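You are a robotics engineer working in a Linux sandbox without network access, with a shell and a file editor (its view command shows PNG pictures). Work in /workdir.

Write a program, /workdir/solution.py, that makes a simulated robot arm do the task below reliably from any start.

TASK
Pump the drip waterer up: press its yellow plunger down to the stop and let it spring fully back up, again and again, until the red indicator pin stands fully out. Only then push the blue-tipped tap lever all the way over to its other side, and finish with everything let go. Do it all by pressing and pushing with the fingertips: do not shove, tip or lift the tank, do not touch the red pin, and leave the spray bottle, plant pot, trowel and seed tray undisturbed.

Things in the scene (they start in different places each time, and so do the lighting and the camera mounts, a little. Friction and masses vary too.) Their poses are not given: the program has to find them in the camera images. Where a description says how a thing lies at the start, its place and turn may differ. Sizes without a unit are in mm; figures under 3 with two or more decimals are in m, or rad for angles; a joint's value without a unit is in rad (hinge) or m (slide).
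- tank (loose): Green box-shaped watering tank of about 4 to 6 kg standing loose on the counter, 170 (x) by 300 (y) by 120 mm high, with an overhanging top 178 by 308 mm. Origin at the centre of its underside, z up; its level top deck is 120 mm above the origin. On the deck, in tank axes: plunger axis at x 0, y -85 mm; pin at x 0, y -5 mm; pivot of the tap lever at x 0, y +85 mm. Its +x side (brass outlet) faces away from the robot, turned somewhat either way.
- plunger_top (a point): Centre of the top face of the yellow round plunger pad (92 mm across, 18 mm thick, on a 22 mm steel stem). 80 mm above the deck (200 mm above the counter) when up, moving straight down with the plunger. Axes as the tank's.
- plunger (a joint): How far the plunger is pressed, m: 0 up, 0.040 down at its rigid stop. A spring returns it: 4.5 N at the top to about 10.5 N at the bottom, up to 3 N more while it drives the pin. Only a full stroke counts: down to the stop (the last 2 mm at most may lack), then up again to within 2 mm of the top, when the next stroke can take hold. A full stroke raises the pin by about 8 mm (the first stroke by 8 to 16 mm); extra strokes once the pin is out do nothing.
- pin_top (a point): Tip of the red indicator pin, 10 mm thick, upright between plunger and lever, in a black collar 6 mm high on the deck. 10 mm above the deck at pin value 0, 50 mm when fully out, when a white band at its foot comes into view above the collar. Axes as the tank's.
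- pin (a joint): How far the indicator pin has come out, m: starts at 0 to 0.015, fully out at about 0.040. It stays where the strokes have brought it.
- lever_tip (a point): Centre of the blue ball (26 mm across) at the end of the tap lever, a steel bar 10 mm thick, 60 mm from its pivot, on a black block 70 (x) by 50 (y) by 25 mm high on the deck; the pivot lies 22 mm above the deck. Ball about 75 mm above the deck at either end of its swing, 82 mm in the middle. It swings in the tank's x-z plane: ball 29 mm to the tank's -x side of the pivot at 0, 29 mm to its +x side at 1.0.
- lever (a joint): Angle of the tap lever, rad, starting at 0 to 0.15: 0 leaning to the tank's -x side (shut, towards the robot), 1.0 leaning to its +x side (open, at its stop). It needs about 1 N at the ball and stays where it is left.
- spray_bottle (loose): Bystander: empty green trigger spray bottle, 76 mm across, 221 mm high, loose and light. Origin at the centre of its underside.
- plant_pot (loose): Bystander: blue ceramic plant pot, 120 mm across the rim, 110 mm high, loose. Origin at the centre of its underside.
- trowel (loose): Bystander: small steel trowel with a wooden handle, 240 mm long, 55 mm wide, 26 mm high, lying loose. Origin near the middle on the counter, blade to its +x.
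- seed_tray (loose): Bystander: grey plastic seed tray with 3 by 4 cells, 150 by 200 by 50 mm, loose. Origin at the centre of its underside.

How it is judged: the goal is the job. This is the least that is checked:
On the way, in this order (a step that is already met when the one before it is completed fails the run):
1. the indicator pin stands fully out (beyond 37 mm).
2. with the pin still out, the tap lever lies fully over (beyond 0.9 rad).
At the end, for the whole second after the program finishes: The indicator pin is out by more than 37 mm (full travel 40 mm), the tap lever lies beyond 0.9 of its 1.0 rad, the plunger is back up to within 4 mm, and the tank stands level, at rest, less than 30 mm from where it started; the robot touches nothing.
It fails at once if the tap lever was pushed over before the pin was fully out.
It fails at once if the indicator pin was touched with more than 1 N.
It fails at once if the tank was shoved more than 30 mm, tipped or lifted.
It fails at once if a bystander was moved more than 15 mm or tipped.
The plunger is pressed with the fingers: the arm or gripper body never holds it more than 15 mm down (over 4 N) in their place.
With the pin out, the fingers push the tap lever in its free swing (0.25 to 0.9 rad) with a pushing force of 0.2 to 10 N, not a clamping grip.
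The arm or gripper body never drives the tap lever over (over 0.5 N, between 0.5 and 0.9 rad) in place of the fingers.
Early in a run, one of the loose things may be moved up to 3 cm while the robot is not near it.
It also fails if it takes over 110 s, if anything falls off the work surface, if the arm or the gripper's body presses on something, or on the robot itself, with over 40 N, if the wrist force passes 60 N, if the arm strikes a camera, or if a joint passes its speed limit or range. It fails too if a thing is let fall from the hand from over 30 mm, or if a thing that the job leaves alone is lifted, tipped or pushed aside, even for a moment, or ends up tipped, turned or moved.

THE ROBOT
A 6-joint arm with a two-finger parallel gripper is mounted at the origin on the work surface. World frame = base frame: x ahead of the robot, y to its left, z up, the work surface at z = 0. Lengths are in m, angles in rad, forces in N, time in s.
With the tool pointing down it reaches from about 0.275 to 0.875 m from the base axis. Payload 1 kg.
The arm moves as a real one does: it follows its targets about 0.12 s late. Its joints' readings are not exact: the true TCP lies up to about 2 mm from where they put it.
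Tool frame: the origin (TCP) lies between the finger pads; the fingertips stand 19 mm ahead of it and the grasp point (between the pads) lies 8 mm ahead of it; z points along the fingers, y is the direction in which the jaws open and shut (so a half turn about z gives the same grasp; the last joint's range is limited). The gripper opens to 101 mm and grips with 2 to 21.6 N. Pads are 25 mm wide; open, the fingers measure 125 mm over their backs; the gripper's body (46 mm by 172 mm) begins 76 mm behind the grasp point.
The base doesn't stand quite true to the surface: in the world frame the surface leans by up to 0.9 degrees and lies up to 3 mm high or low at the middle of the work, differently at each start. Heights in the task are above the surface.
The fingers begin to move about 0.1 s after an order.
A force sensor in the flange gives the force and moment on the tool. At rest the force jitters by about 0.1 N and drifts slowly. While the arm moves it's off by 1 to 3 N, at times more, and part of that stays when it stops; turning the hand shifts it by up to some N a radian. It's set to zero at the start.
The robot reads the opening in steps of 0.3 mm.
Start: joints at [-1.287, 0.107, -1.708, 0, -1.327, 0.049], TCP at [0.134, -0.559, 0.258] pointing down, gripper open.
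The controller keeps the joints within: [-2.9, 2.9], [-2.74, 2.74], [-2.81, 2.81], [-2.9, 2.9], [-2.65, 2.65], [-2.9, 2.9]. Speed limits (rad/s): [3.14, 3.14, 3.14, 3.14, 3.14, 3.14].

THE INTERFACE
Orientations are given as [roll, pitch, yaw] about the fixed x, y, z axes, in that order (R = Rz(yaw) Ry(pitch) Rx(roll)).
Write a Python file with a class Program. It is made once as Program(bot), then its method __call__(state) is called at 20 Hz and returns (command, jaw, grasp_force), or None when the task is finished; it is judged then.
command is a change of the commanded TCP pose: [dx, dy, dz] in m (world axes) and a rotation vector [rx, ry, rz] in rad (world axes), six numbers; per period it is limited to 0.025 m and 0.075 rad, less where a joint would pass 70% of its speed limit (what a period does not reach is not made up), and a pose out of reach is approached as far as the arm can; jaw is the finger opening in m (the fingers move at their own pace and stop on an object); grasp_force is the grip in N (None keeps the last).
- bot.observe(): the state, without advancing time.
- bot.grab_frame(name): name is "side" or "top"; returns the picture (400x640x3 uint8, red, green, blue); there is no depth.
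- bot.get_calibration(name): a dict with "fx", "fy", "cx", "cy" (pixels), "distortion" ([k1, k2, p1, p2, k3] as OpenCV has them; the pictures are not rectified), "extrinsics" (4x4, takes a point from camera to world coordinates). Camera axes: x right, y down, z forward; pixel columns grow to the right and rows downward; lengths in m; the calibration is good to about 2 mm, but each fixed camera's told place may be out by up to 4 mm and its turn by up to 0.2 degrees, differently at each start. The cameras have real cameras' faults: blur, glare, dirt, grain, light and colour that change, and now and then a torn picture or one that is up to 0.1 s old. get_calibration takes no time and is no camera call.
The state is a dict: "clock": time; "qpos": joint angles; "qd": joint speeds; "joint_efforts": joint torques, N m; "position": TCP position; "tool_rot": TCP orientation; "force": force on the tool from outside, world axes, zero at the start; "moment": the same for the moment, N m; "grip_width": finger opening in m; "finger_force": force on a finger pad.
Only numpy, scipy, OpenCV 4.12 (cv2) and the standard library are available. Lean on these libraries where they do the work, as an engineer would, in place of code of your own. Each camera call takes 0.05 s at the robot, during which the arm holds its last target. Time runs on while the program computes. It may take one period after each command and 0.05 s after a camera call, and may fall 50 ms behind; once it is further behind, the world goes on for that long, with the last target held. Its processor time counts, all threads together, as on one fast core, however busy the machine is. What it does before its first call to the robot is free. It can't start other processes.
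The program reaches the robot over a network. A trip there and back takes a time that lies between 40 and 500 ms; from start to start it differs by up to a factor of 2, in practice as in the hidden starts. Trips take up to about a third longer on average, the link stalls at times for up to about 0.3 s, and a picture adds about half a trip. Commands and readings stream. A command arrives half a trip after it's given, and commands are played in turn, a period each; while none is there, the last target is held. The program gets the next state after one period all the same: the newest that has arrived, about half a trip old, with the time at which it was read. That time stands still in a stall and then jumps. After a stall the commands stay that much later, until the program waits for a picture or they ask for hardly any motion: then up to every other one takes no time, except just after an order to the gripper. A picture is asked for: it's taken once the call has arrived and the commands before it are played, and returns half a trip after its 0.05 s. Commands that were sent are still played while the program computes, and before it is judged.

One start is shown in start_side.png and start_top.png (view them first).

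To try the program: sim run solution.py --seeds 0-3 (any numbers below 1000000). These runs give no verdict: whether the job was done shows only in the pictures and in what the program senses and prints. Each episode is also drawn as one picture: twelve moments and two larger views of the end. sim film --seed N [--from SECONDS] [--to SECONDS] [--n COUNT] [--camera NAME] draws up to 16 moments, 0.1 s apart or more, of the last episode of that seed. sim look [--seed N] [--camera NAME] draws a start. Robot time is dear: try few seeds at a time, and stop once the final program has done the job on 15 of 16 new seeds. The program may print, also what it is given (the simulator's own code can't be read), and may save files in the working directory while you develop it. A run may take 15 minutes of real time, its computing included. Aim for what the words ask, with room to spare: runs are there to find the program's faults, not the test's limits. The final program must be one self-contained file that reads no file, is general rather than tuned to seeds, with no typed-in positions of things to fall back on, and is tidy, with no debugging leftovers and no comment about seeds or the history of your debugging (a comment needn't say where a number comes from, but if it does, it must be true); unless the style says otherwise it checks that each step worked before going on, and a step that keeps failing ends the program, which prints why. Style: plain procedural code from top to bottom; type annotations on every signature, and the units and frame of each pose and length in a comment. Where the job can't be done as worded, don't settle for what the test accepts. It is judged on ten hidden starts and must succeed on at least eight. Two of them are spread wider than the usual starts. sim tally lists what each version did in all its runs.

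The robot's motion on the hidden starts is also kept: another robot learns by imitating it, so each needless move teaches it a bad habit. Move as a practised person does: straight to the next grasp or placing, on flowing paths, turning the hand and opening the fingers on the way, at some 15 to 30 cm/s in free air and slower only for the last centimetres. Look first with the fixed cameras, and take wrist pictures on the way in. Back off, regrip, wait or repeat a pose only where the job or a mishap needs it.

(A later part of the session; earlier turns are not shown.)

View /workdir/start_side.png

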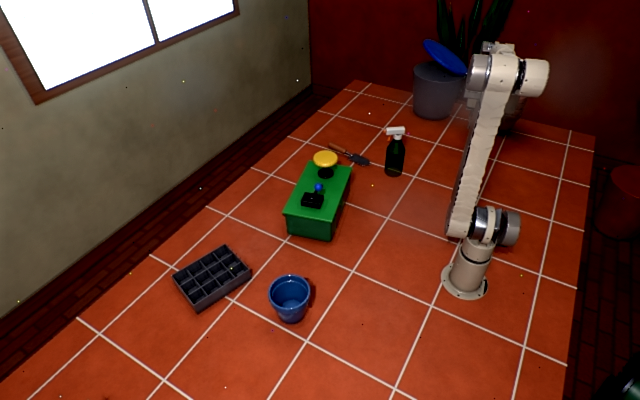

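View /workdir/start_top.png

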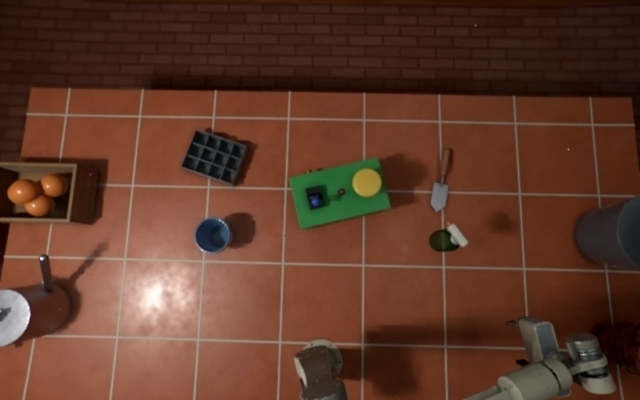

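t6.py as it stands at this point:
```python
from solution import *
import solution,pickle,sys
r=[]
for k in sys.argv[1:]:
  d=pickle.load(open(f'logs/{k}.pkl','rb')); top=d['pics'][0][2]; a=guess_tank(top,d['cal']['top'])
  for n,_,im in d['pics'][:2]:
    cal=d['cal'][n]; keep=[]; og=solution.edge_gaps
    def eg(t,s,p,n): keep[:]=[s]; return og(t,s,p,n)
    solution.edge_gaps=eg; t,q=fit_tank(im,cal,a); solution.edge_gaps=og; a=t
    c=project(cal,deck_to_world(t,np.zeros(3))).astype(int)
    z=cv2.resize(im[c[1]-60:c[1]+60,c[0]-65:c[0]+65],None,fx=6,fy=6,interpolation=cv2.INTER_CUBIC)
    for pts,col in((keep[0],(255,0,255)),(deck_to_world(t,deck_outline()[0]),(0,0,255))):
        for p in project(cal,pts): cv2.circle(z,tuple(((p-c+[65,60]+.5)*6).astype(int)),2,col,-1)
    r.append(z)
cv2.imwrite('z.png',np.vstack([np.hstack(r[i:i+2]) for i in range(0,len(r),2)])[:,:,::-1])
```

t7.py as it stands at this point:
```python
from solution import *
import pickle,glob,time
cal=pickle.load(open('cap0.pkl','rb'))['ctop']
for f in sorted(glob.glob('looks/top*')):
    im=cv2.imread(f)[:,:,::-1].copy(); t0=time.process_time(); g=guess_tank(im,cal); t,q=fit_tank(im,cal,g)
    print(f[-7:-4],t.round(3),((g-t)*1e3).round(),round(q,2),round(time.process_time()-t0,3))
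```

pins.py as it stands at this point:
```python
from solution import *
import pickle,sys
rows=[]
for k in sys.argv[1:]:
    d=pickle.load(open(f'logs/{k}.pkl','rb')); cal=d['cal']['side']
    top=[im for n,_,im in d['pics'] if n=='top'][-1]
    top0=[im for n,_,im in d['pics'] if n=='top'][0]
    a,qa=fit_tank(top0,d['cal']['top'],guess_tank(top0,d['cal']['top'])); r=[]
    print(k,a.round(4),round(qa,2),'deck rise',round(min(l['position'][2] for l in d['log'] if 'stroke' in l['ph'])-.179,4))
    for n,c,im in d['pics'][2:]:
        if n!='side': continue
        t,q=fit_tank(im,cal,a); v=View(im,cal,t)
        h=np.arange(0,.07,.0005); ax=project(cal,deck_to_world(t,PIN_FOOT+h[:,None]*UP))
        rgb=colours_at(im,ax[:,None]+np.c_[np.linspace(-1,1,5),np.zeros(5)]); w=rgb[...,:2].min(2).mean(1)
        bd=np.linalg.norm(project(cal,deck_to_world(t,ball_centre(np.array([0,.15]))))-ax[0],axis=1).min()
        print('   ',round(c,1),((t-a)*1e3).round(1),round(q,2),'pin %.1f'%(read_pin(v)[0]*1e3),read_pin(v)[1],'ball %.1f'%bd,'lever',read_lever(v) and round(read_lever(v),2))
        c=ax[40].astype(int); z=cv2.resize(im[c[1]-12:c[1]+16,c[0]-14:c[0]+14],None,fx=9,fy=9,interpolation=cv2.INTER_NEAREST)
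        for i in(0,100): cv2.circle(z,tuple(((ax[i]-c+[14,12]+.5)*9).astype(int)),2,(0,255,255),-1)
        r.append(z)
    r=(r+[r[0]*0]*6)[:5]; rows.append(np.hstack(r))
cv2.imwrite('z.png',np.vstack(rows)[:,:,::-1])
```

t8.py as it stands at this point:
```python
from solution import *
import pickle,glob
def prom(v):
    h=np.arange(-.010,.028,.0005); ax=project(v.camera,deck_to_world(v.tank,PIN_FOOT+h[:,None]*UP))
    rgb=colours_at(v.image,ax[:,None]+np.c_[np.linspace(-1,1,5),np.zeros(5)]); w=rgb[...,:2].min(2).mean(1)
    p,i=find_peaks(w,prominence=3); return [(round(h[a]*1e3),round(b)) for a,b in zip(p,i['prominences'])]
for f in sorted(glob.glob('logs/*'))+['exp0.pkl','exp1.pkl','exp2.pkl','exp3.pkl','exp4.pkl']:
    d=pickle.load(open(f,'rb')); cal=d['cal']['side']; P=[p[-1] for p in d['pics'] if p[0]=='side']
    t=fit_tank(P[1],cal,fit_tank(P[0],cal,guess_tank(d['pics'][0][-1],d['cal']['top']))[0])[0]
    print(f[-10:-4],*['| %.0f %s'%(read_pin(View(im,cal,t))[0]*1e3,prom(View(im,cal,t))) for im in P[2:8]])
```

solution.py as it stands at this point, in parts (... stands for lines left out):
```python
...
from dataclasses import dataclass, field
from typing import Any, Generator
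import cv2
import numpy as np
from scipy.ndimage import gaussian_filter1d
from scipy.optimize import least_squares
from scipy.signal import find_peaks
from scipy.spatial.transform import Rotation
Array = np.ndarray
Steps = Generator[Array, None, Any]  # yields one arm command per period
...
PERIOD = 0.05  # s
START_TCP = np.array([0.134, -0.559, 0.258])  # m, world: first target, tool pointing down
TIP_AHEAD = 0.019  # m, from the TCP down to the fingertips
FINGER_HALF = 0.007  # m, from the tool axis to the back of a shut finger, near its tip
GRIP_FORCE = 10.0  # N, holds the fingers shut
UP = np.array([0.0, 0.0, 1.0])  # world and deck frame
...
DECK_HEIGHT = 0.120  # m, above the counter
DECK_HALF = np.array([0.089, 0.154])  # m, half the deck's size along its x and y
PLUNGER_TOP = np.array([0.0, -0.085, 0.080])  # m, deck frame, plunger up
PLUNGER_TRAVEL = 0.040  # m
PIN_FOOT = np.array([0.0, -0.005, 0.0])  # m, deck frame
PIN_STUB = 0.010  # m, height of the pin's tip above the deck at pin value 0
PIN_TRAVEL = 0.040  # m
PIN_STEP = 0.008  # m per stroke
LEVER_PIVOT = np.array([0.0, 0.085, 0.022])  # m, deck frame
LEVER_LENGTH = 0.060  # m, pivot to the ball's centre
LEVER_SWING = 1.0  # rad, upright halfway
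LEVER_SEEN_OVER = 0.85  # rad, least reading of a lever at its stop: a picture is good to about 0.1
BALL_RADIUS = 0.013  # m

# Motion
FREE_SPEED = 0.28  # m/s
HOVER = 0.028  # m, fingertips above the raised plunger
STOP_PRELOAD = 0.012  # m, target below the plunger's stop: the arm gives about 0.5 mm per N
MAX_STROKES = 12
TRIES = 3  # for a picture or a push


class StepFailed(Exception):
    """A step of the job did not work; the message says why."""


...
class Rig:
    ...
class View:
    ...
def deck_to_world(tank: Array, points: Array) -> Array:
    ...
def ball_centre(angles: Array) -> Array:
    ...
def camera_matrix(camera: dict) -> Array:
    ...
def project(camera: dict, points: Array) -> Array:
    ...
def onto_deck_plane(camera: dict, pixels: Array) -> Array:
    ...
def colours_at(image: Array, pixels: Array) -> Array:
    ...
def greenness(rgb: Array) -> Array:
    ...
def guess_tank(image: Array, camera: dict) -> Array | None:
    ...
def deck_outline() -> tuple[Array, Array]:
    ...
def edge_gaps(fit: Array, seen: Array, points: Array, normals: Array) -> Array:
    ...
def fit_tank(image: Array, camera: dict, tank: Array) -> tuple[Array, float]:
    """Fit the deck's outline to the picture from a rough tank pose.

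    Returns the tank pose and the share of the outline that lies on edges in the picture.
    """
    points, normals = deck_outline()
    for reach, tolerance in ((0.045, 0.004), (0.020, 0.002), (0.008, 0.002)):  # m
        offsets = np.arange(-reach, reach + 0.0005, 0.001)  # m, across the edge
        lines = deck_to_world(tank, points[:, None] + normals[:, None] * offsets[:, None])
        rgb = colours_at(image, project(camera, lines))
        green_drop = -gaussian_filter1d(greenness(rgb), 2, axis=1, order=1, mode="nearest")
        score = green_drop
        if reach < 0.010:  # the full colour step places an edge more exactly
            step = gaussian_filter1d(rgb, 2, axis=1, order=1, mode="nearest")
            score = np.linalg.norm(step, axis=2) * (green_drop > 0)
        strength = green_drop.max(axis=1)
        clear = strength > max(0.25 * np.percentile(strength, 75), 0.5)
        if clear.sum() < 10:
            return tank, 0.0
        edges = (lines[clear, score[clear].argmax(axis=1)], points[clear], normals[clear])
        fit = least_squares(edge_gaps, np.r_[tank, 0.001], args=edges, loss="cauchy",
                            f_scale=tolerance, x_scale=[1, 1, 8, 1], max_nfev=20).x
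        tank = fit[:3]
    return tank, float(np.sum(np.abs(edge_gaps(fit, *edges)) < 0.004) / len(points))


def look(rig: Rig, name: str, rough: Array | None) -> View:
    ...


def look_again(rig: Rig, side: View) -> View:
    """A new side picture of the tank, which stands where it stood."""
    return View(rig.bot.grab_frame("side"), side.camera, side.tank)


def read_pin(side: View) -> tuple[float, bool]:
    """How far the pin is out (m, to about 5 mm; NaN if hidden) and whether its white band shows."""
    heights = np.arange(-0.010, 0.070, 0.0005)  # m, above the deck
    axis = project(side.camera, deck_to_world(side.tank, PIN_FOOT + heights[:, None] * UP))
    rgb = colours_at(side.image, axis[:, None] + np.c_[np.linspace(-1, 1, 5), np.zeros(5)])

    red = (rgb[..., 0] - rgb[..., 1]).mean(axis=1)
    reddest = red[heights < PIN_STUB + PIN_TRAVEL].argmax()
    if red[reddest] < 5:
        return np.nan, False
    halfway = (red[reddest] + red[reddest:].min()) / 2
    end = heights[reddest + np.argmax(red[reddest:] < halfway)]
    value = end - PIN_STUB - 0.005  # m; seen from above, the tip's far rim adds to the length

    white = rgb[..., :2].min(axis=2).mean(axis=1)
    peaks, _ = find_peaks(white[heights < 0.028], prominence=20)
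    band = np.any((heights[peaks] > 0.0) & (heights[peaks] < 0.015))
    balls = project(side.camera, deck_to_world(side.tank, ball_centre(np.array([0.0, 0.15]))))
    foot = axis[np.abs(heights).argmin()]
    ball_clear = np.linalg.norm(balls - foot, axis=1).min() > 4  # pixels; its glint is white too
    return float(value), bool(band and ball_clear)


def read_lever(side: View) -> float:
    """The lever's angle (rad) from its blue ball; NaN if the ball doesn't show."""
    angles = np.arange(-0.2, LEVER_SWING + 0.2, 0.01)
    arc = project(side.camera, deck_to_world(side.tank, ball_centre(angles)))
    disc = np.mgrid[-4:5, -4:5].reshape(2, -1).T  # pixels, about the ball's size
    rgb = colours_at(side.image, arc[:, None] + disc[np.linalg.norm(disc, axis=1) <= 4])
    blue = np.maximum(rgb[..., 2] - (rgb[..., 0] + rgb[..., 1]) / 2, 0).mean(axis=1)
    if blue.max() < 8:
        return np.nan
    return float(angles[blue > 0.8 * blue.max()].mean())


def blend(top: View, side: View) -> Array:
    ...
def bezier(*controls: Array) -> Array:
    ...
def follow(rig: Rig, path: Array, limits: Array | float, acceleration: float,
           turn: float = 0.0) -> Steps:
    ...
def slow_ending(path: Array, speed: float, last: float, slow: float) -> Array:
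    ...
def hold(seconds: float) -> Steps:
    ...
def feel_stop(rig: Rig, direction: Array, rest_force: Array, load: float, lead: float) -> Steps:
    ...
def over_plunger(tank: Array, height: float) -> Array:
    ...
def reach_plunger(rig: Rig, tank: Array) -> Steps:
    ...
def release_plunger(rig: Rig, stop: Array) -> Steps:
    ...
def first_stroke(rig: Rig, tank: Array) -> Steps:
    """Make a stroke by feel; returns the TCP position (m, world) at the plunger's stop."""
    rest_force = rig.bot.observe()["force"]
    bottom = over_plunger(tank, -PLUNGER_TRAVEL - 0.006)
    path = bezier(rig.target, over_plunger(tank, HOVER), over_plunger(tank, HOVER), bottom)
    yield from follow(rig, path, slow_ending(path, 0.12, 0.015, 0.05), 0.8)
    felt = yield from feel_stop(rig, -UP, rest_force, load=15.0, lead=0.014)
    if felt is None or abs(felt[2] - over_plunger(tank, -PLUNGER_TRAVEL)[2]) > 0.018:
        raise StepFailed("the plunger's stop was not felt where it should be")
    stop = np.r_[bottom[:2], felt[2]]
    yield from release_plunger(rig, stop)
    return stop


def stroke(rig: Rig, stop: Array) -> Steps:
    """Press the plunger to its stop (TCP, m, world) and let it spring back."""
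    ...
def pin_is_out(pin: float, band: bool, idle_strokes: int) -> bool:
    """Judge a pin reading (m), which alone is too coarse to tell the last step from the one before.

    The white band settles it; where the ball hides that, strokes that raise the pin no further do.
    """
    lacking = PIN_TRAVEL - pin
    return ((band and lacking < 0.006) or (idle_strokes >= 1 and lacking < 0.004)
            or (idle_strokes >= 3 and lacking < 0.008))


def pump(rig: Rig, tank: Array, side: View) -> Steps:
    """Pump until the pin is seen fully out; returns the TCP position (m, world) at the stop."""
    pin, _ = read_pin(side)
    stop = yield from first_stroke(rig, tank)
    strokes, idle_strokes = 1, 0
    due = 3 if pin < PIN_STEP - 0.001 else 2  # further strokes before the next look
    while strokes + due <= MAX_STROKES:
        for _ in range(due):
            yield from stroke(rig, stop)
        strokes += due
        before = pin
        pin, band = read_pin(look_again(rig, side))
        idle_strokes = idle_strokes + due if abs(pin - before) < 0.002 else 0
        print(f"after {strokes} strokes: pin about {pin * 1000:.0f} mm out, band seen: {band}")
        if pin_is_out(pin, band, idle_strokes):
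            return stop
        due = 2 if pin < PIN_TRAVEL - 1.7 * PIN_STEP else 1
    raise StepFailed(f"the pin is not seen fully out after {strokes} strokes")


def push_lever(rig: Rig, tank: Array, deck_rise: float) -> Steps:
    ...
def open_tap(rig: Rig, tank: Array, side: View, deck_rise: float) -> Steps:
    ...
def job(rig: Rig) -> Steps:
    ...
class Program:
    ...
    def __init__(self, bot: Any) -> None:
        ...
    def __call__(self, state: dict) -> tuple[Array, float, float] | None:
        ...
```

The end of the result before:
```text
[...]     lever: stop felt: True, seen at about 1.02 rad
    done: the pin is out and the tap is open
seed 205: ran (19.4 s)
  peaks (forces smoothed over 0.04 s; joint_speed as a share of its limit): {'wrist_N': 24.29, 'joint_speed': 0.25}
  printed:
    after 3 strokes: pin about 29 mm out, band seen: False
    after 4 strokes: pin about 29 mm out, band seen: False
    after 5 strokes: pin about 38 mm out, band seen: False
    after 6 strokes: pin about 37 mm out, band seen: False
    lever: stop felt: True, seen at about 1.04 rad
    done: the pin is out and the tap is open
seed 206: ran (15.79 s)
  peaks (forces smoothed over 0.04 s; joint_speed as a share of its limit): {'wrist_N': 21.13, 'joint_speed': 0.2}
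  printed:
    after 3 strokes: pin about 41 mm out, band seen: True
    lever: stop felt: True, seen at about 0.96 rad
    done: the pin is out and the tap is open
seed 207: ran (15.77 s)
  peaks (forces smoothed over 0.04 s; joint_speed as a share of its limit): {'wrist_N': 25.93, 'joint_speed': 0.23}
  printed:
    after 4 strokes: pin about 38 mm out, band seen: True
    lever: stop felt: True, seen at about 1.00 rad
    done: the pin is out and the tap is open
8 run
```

```bash
cd /workdir; ls pics | grep -E "_20[35]"; cp pics/film_*_205.png a205.png; cp pics/film_*_203.png a203.png; sim film --seed 205 --from 13.5 --to 19.4 --n 16 --camera side
```

View /workdir/a205.png

View /workdir/a203.png

```text
film_40_203.png
film_40_205.png
picture: /workdir/pics/part_0_205.png
```

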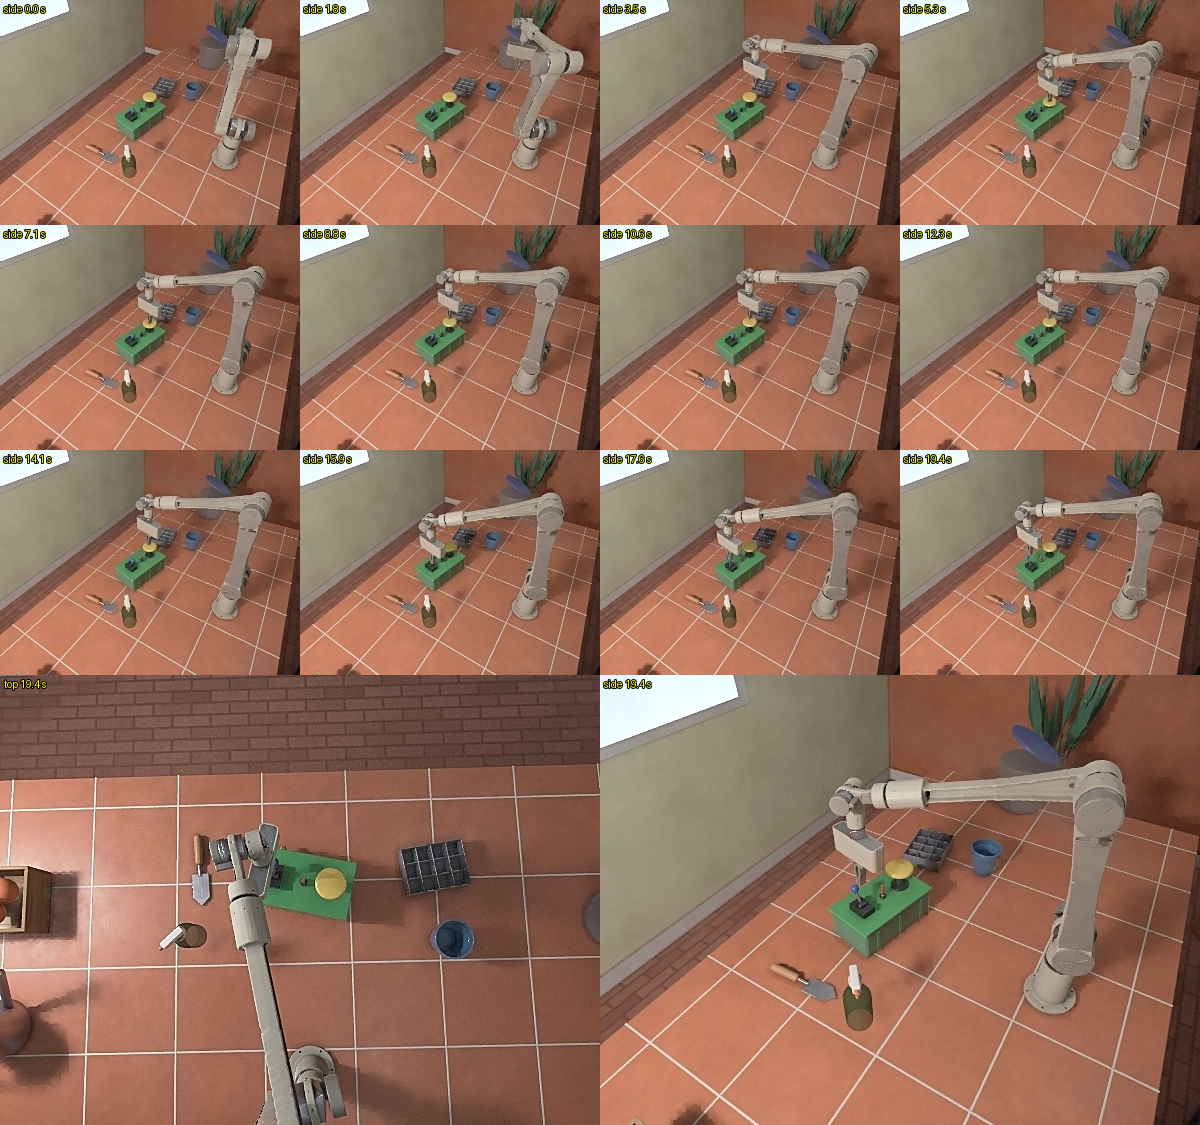

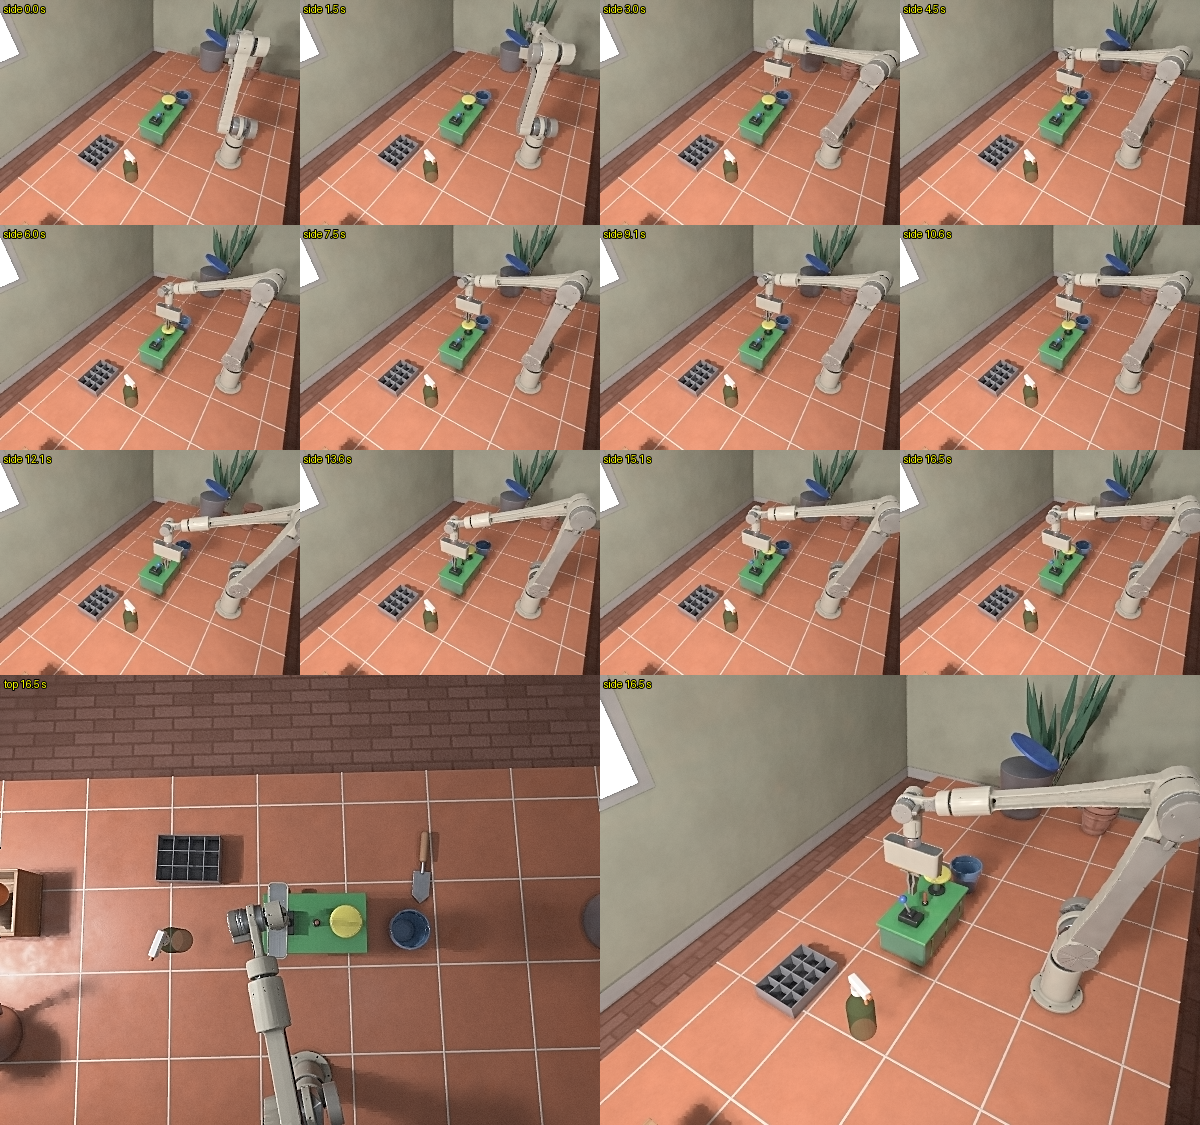

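```bash
cd /workdir; cat solution.py wrap.txt > dev.py; K=$(sim run dev.py --seeds 203,205 | awk '/log /{print $2}'); echo $K; sed -i "s/read_lever(v) and round/round/; s/r=(r+\[r\[0\]\*0\]\*6)\[:5\]/r=(r+[r[0]*0]*6)[:6]/" pins.py; python3 pins.py $K; cp z.png z1.png; python3 t8.py | grep -E "$(echo $K | tr ' ' '|')"; python3 t6.py $K
```

View /workdir/z1.png

View /workdir/z.png

```text
388434 379984
388434 [ 0.4635 -0.0249 -0.0155] 0.88 deck rise 0.0033
    3.5 [-2.1 -3.4 -2.3] 0.82 pin 9.0 False ball 5.6 lever 0.13
    4.0 [-2.1 -3.5 -2.6] 0.81 pin 9.0 False ball 5.6 lever 0.12
    9.1 [-2.2 -3.4 -2.5] 0.81 pin 33.0 False ball 5.6 lever 0.13
    10.7 [-2.1 -3.4 -2.7] 0.8 pin 42.0 True ball 5.6 lever 0.13
    15.1 [-2.1 -3.4  1.5] 0.71 pin 42.5 True ball 5.5 lever 0.97
379984 [ 0.5783  0.017  -0.2113] 0.93 deck rise 0.0008
    4.0 [-5.5  1.3 -8.9] 0.75 pin 9.0 False ball 14.4 lever 0.11
    8.7 [-5.5  1.4 -8.3] 0.74 pin 29.0 False ball 14.4 lever 0.1
    10.3 [-5.8  1.7 -9.3] 0.75 pin 29.5 False ball 14.4 lever 0.11
    12.0 [ -5.4   1.5 -10.9] 0.78 pin 37.5 False ball 14.5 lever 0.12
    13.6 [ -5.3   1.7 -10.5] 0.78 pin 37.5 False ball 14.5 lever 0.12
    18.0 [-6.   1.7 -9.4] 0.72 pin 33.0 False ball 14.4 lever 1.04
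379984 | 29 [(8, 8)] | 29 [(8, 7)] | 38 [(8, 7)] | 37 [(8, 7)] | 32 [(8, 14)]
388434 | 9 [(4, 13), (23, 44)] | 33 [(4, 13)] | 42 [(9, 61)] | 43 [(9, 97)]
```

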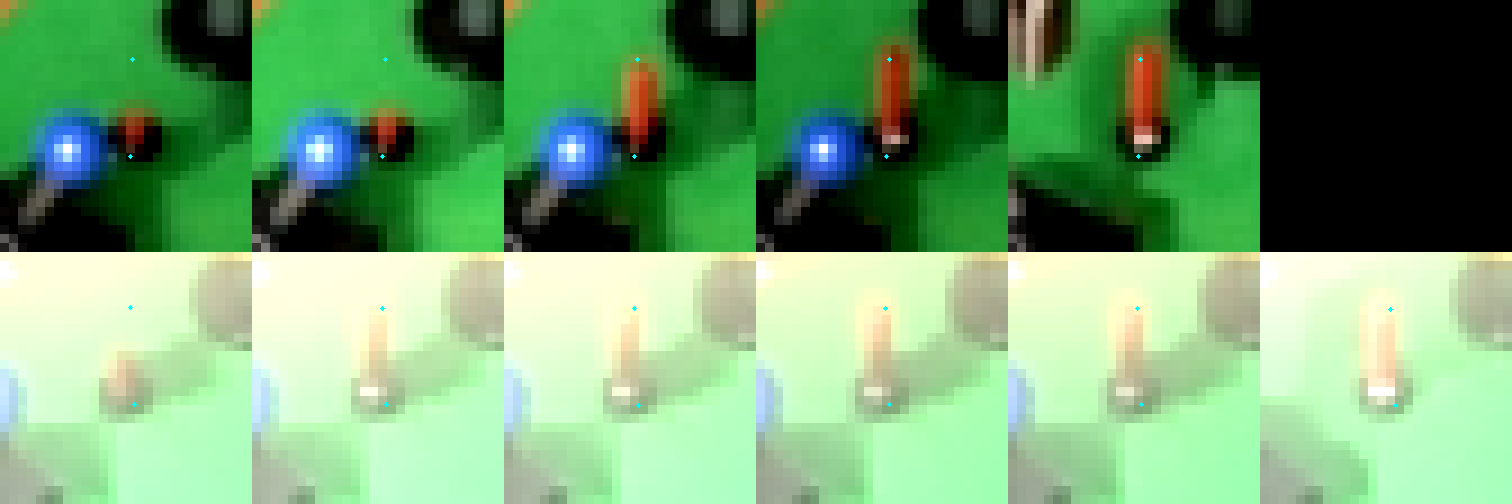

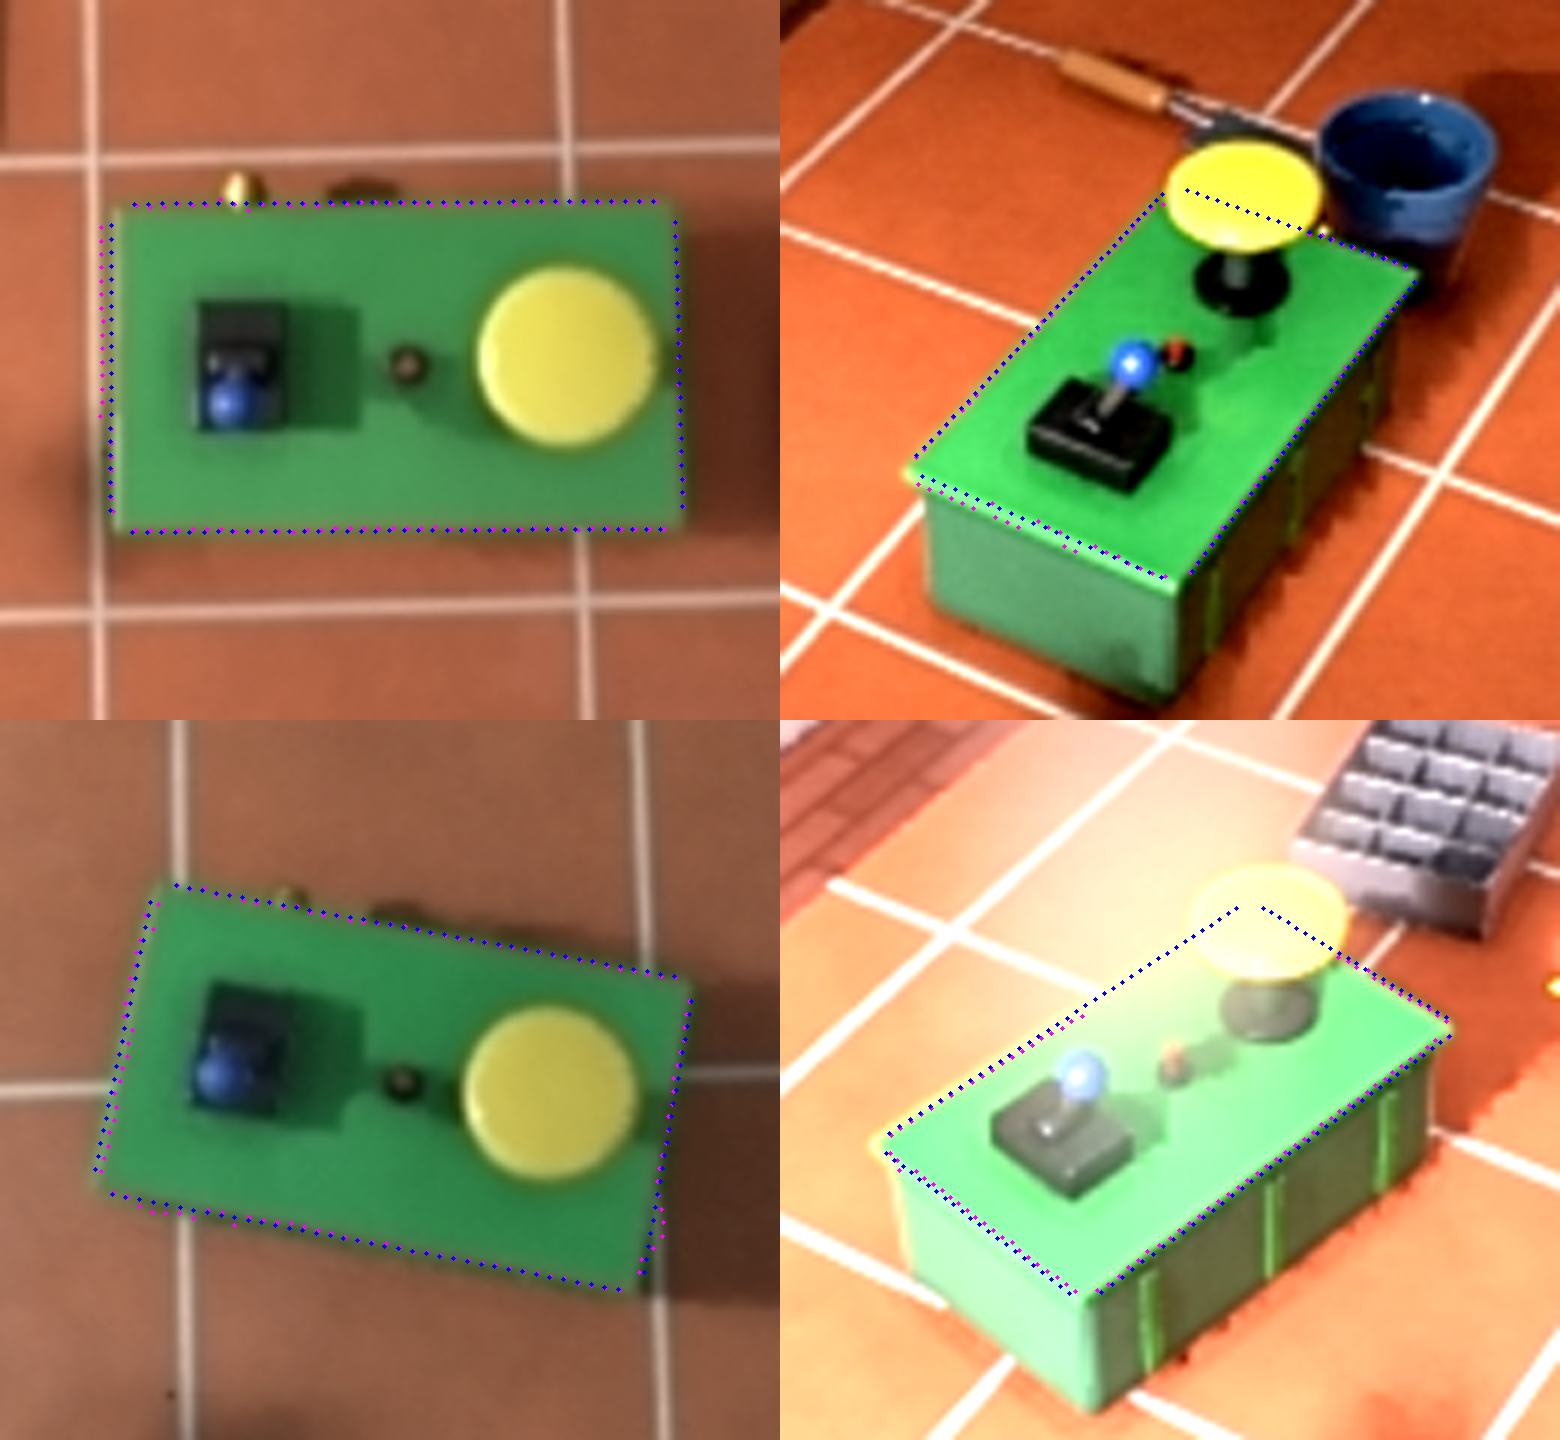

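```bash
cd /workdir; cat > t9.py <<'E'
from solution import *
import pickle,glob
rng=np.random.default_rng(0)
def prom(v):
    h=np.arange(-.010,.028,.0005); ax=project(v.camera,deck_to_world(v.tank,PIN_FOOT+h[:,None]*UP))
    rgb=colours_at(v.image,ax[:,None]+np.c_[np.linspace(-1,1,5),np.zeros(5)]); w=rgb.min(2).mean(1)
    patch=cv2.getRectSubPix(v.image,(25,25),tuple(ax[40].round())).astype(float)[...,1]
    noise=np.median(np.abs(np.diff(patch,2,axis=0)))/1.65; span=np.ptp(np.percentile(patch,[1,75]))
    p,i=find_peaks(w,prominence=1); b=max([b for a,b in zip(p,i['prominences']) if 0<h[a]<.015],default=0)
    return '%.0f (n%.0f s%.0f)'%(b,noise,span)
for f in sorted(glob.glob('logs/*'))+['exp0.pkl','exp2.pkl','exp4.pkl']:
    d=pickle.load(open(f,'rb')); cal=d['cal']['side']; P=[p[-1] for p in d['pics'] if p[0]=='side']
    t0=fit_tank(P[0],cal,fit_tank(d['pics'][0][-1],d['cal']['top'],guess_tank(d['pics'][0][-1],d['cal']['top']))[0])[0]; t=fit_tank(P[1],cal,t0)[0]
    print(f[-10:-4],'d%.1f'%(np.linalg.norm((t-t0)[:2])*1e3),*['| %.0f: %s'%(read_pin(View(im,cal,t))[0]*1e3,prom(View(im,cal,t))) for im in P[2:8]])
E
python3 t9.py
```

```text
359131 d0.2 | 39: 107 (n4 s190)
362127 d0.2 | 41: 61 (n3 s166) | 41: 108 (n4 s190) | 39: 101 (n2 s191)
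365236 d2.0 | 36: 0 (n0 s226) | 43: 71 (n0 s205) | 44: 76 (n0 s200)
365330 d0.1 | 32: 11 (n1 s144) | 40: 94 (n1 s133) | 40: 117 (n1 s137)
368344 d0.3 | 22: 0 (n7 s152) | 39: 122 (n7 s160)
370935 d0.5 | 38: 60 (n10 s231) | 37: 80 (n10 s233) | 39: 116 (n12 s229)
372436 d0.1 | 40: 11 (n2 s140) | 41: 33 (n3 s169) | 39: 18 (n2 s145)
379984 d0.3 | 29: 14 (n0 s69) | 29: 11 (n0 s74) | 38: 12 (n0 s88) | 37: 10 (n0 s88) | 32: 38 (n0 s76)
380818 d1.0 | 30: 2 (n3 s164) | 37: 73 (n3 s181) | 38: 80 (n2 s168)
383449 d0.1 | 44: 25 (n5 s212) | 47: 101 (n5 s205)
387753 d0.4 | 40: 92 (n3 s186) | 40: 98 (n4 s191)
388434 d8.0 | 9: 9 (n4 s193) | 33: 9 (n4 s171) | 42: 76 (n3 s133) | 43: 105 (n3 s167)
398197 d7.9 | 6: 0 (n0 s188) | 26: 0 (n0 s190) | 35: 0 (n0 s210) | 42: 121 (n0 s183) | 43: 140 (n0 s235)
exp0 d0.5 | 16: 0 (n7 s162) | 17: 1 (n7 s164) | 23: 3 (n7 s148) | 23: 6 (n7 s166) | 33: 2 (n7 s155) | 34: 0 (n6 s162)
exp2 d0.5 | 15: 0 (n2 s192) | 16: 0 (n2 s192) | 22: 0 (n2 s194) | 28: 0 (n2 s194) | 28: 0 (n2 s194) | 39: 162 (n2 s187)
exp4 d0.5 | 16: 0 (n2 s192) | 16: 0 (n2 s192) | 22: 0 (n2 s192) | 23: 0 (n2 s190) | 28: 0 (n2 s191) | 28: 0 (n2 s191)
```

```bash
cd /workdir; cat > t10.py <<'E'
import pickle,glob,numpy as np,sys
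src=open('solution.py').read()
for W in (1,.5,.3,.15):
    s=src.replace("edges = (lines[clear,","near = np.sum((deck_to_world(tank, points + normals) - deck_to_world(tank, points)) * (camera['extrinsics'][:3, 3] - deck_to_world(tank, points)), axis=1) > 0\n        share0 = clear.copy(); clear &= ~near | (np.arange(len(near)) * %f %% 1 < %f)\n        edges = (lines[clear,"%(W,W-1e-6))
    g={}; exec(s,g); globals().update(g); out=[]
    for f in sorted(glob.glob('logs/*'))+['exp3.pkl']:
        d=pickle.load(open(f,'rb')); cal=d['cal']['side']; P=[p[-1] for p in d['pics'] if p[0]=='side']
        a=fit_tank(d['pics'][0][-1],d['cal']['top'],guess_tank(d['pics'][0][-1],d['cal']['top']))[0]
        T=np.array([fit_tank(im,cal,a)[0] for im in P[:-1]]); hs=[]
        for t in T:
            h=np.arange(-.010,.028,.0005); ax=project(cal,deck_to_world(t,PIN_FOOT+h[:,None]*UP))
            w=colours_at(P[-1],ax[:,None]+np.c_[np.linspace(-1,1,5),np.zeros(5)]).min(2).mean(1)
            p,i=find_peaks(w,prominence=1); hs.append(h[p[i['prominences'].argmax()]]*1e3 if len(p) else np.nan)
        out.append('%.0f/%.0f..%.0f'%(np.ptp(T[:,:2],axis=0).max()*1e3,min(hs),max(hs)))
    print(W,*out,sep='  ')
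E
python3 t10.py
```

```text
1  0/7..7  0/9..10  3/6..7  0/7..8  1/8..8  0/3..4  1/4..5  1/7..8  1/4..5  2/12..13  1/5..5  8/3..9  9/8..15  0/6..6
0.5  0/7..7  0/9..9  1/6..7  0/7..8  0/7..8  3/8..11  0/4..5  1/7..7  1/8..9  7/6..11  0/5..5  8/3..9  8/7..9  0/6..6
0.3  0/7..7  0/9..9  0/6..6  0/7..7  1/5..6  2/8..9  1/5..6  1/7..7  1/8..8  2/6..7  0/5..5  1/3..3  8/6..8  1/6..6
0.15  1/7..7  0/8..8  1/6..7  0/7..7  0/4..5  2/7..9  1/7..8  1/7..7  1/6..7  1/5..6  0/5..5  0/3..3  9/6..9  1/6..7
```

```bash
cd /workdir; python3 - <<'E'
s=open('solution.py').read()
def rep(a,b):
    global s
    assert s.count(a)==1,a
    s=s.replace(a,b)
rep('''    points, normals = deck_outline()
''','''    points, normals = deck_outline()
    # An edge that faces the camera may show as the top or the bottom of the lip: it counts less.
    to_camera = camera["extrinsics"][:3, 3] - deck_to_world(tank, np.zeros(3))
    outward = Rotation.from_euler("z", tank[2]).apply(normals)
    facing = outward @ to_camera > 0.25 * np.linalg.norm(to_camera)
    counted = ~facing | (np.arange(len(points)) % 5 == 0)
''')
rep('''        if clear.sum() < 10:
            return tank, 0.0
        edges = (lines[clear, score[clear].argmax(axis=1)], points[clear], normals[clear])
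        fit = least_squares(edge_gaps, np.r_[tank, 0.001], args=edges, loss="cauchy",
                            f_scale=tolerance, x_scale=[1, 1, 8, 1], max_nfev=20).x
        tank = fit[:3]
    return tank, float(np.sum(np.abs(edge_gaps(fit, *edges)) < 0.004) / len(points))
''','''        used = clear & counted
        if used.sum() < 10:
            return tank, 0.0
        seen = lines[np.arange(len(points)), score.argmax(axis=1)]
        fit = least_squares(edge_gaps, np.r_[tank, 0.001], loss="cauchy", f_scale=tolerance,
                            args=(seen[used], points[used], normals[used]),
                            x_scale=[1, 1, 8, 1], max_nfev=20).x
        tank = fit[:3]
    return tank, float(np.mean(clear & (np.abs(edge_gaps(fit, seen, points, normals)) < 0.005)))
''')
a=s.index("def read_pin("); b=s.index("def read_lever(")
s=s[:a]+'''def along_pin(side: View, heights: Array) -> Array:
    """RGB values across the pin's width (second axis) at heights (m) above the deck."""
    axis = project(side.camera, deck_to_world(side.tank, PIN_FOOT + heights[:, None] * UP))
    return colours_at(side.image, axis[:, None] + np.c_[np.linspace(-1, 1, 5), np.zeros(5)])


def read_pin(side: View) -> float:
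    """How far the pin is out (m, to about 5 mm, too low in glare); NaN if it doesn't show."""
    heights = np.arange(0.0, 0.070, 0.0005)  # m, above the deck
    rgb = along_pin(side, heights)
    red = (rgb[..., 0] - rgb[..., 1]).mean(axis=1)
    reddest = red[heights < PIN_STUB + PIN_TRAVEL].argmax()
    if red[reddest] < 5:
        return np.nan
    halfway = (red[reddest] + red[reddest:].min()) / 2
    end = heights[reddest + np.argmax(red[reddest:] < halfway)]
    return float(end - PIN_STUB - 0.005)  # seen from above, the tip's far rim adds to the length


def band_shows(side: View) -> bool:
    """Whether the white band stands out at the pin's foot, against the contrast and grain there."""
    foot = project(side.camera, deck_to_world(side.tank, PIN_FOOT))
    balls = project(side.camera, deck_to_world(side.tank, ball_centre(np.array([0.0, 0.15]))))
    if np.linalg.norm(balls - foot, axis=1).min() < 4:  # pixels; the ball's glint is white too
        return False
    patch = cv2.getRectSubPix(side.image, (25, 25), tuple(foot.round()))[..., 1].astype(float)
    contrast = np.ptp(np.percentile(patch, [1, 75]))
    grain = np.median(np.abs(np.diff(patch, 2, axis=0)))
    heights = np.arange(-0.010, 0.028, 0.0005)  # m, above the deck
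    white = along_pin(side, heights).min(axis=2).mean(axis=1)
    peaks, _ = find_peaks(white, prominence=max(0.13 * contrast + grain, 8))
    return bool(np.any((heights[peaks] > 0.0) & (heights[peaks] < 0.015)))


'''+s[b:]
a=s.index('    """Judge a pin reading'); b=s.index("def pump(")
s=s[:a]+'''    """Judge a pin reading (m), which alone is too coarse to tell the last step from the one before.

    It needs the white band or a stroke that raised the pin no further; a low one needs two signs.
    """
    lacking = PIN_TRAVEL - pin
    return ((band and lacking < 0.006) or (idle_strokes >= 1 and lacking < 0.003)
            or (band + idle_strokes >= 2 and lacking < 0.013))


'''+s[b:]
rep("    pin, _ = read_pin(side)","    pin = read_pin(side)")
rep('''        pin, band = read_pin(look_again(rig, side))
''','''        before, view = pin, look_again(rig, side)
        pin, band = read_pin(view), band_shows(view)
''')
rep("        before = pin\n","")
rep('''            return stop
        due =''','''            return stop
        if np.isnan(pin) and strokes >= SURE_STROKES:
            print("the pin does not show in the pictures: going by the count of strokes")
            return stop
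        due =''')
rep("Pump until the pin is seen fully out;","Pump until the pin is fully out;")
rep("MAX_STROKES = 12\n","SURE_STROKES = 9  # bring the pin out from its lowest even if every other one misses\nMAX_STROKES = 12\n")
open('solution.py','w').write(s)
E
cat > t11.py <<'E'
from solution import *
import pickle,glob
rng=np.random.default_rng(0); bad=0;n=0
for f in sorted(glob.glob('logs/*'))+['exp0.pkl','exp2.pkl','exp4.pkl']:
    d=pickle.load(open(f,'rb')); cal=d['cal']['side']; P=[p[-1] for p in d['pics'] if p[0]=='side']
    a,qa=fit_tank(d['pics'][0][-1],d['cal']['top'],guess_tank(d['pics'][0][-1],d['cal']['top']))
    t0,q0=fit_tank(P[0],cal,a); t,q=fit_tank(P[1],cal,t0); E=[]
    for k in range(12):
        an=k*np.pi/6; u,qq=fit_tank(P[1],cal,t+[.033*np.cos(an),.033*np.sin(an),rng.uniform(-.08,.08)]); E.append(np.linalg.norm((u-t)[:2])*1e3)
    print(f[-10:-4],'q %.2f %.2f %.2f'%(qa,q0,q),((t-a)*1e3).round(),'d%.1f'%(np.linalg.norm((t-t0)[:2])*1e3),'moved-fit err',np.sort(E)[-3:].round(1),*['| %.0f %s'%(read_pin(View(im,cal,t))*1e3,'B' if band_shows(View(im,cal,t)) else '-') for im in P[1:8]],'lever %.2f'%read_lever(View(P[-1],cal,t)))
E
python3 t11.py; python3 t7.py | awk '{print $(NF-1)}' | sort | head -3
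```

```text
359131 q 0.99 0.88 0.88 [-2.  4. -5.] d0.1 moved-fit err [ 0.2  0.6 44.1] | 10 - | 38 B lever 0.15
362127 q 0.96 0.88 0.88 [-0. 10. -1.] d0.2 moved-fit err [37.5 37.7 37.8] | 12 - | 40 B | 40 B | 38 B lever 0.99
365236 q 0.99 0.75 0.76 [-3.  6. -1.] d0.1 moved-fit err [0.4 0.5 0.6] | 7 - | 35 - | 43 B | 44 B lever 0.17
365330 q 0.97 0.87 0.87 [-0. 11. 11.] d0.2 moved-fit err [0.3 0.3 0.3] | 6 - | 32 - | 40 B | 40 B lever 0.98
368344 q 1.00 0.85 0.73 [2. 0. 5.] d0.6 moved-fit err [0.2 0.3 0.3] | 5 - | 18 - | 35 B lever 0.16
370935 q 0.98 0.83 0.86 [ 9. 10.  3.] d0.5 moved-fit err [0.2 0.4 0.5] | 8 - | 41 - | 40 - | 42 - lever 0.99
372436 q 0.90 0.86 0.87 [ -2.  -4. -10.] d0.5 moved-fit err [0.8 1.1 1.4] | 10 - | 43 - | 44 B | 42 - lever 1.01
379984 q 0.95 0.76 0.75 [ -6.   2. -11.] d0.1 moved-fit err [0.2 0.2 0.2] | 10 - | 29 B | 29 B | 38 - | 38 - | 32 B lever 1.04
380818 q 0.97 0.79 0.75 [-3. -8. -6.] d0.8 moved-fit err [ 0.7  0.7 42.6] | 5 - | 32 - | 38 B | 40 B lever 1.03
383449 q 0.90 0.73 0.72 [ 0.  2. -5.] d0.2 moved-fit err [0.6 0.6 1.3] | nan - | 38 - | 39 - lever 1.06
387753 q 0.87 0.89 0.89 [ 5. -3.  7.] d0.4 moved-fit err [0.1 0.2 0.2] | 13 - | 40 B | 40 B lever 0.99
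388434 q 0.93 0.88 0.72 [ -2. -12.  -3.] d0.3 moved-fit err [ 0.3  0.5 39.4] | 3 - | 3 - | 27 - | 37 B | 37 B lever 1.07
398197 q 0.99 0.65 0.67 [-3. -2. -3.] d4.9 moved-fit err [ 0.3  0.3 57.7] | 4 - | 6 - | 24 - | 29 - | 40 B | 38 B lever 1.05
exp0 q 1.00 0.85 0.77 [2. 1. 6.] d0.4 moved-fit err [0.2 0.4 0.7] | 6 - | 12 - | 13 - | 19 - | 20 - | 29 - | 30 - lever 1.04
exp2 q 0.98 0.88 0.88 [-9.  3. -7.] d0.3 moved-fit err [0.2 0.2 0.6] | 6 - | 15 - | 15 - | 21 - | 28 - | 28 - | 38 B lever 0.13
exp4 q 0.98 0.88 0.88 [-9.  3. -7.] d0.3 moved-fit err [0.1 0.1 0.1] | 6 - | 15 - | 15 - | 21 - | 22 - | 27 - | 28 - lever 0.14
0.88
0.93
0.93
```

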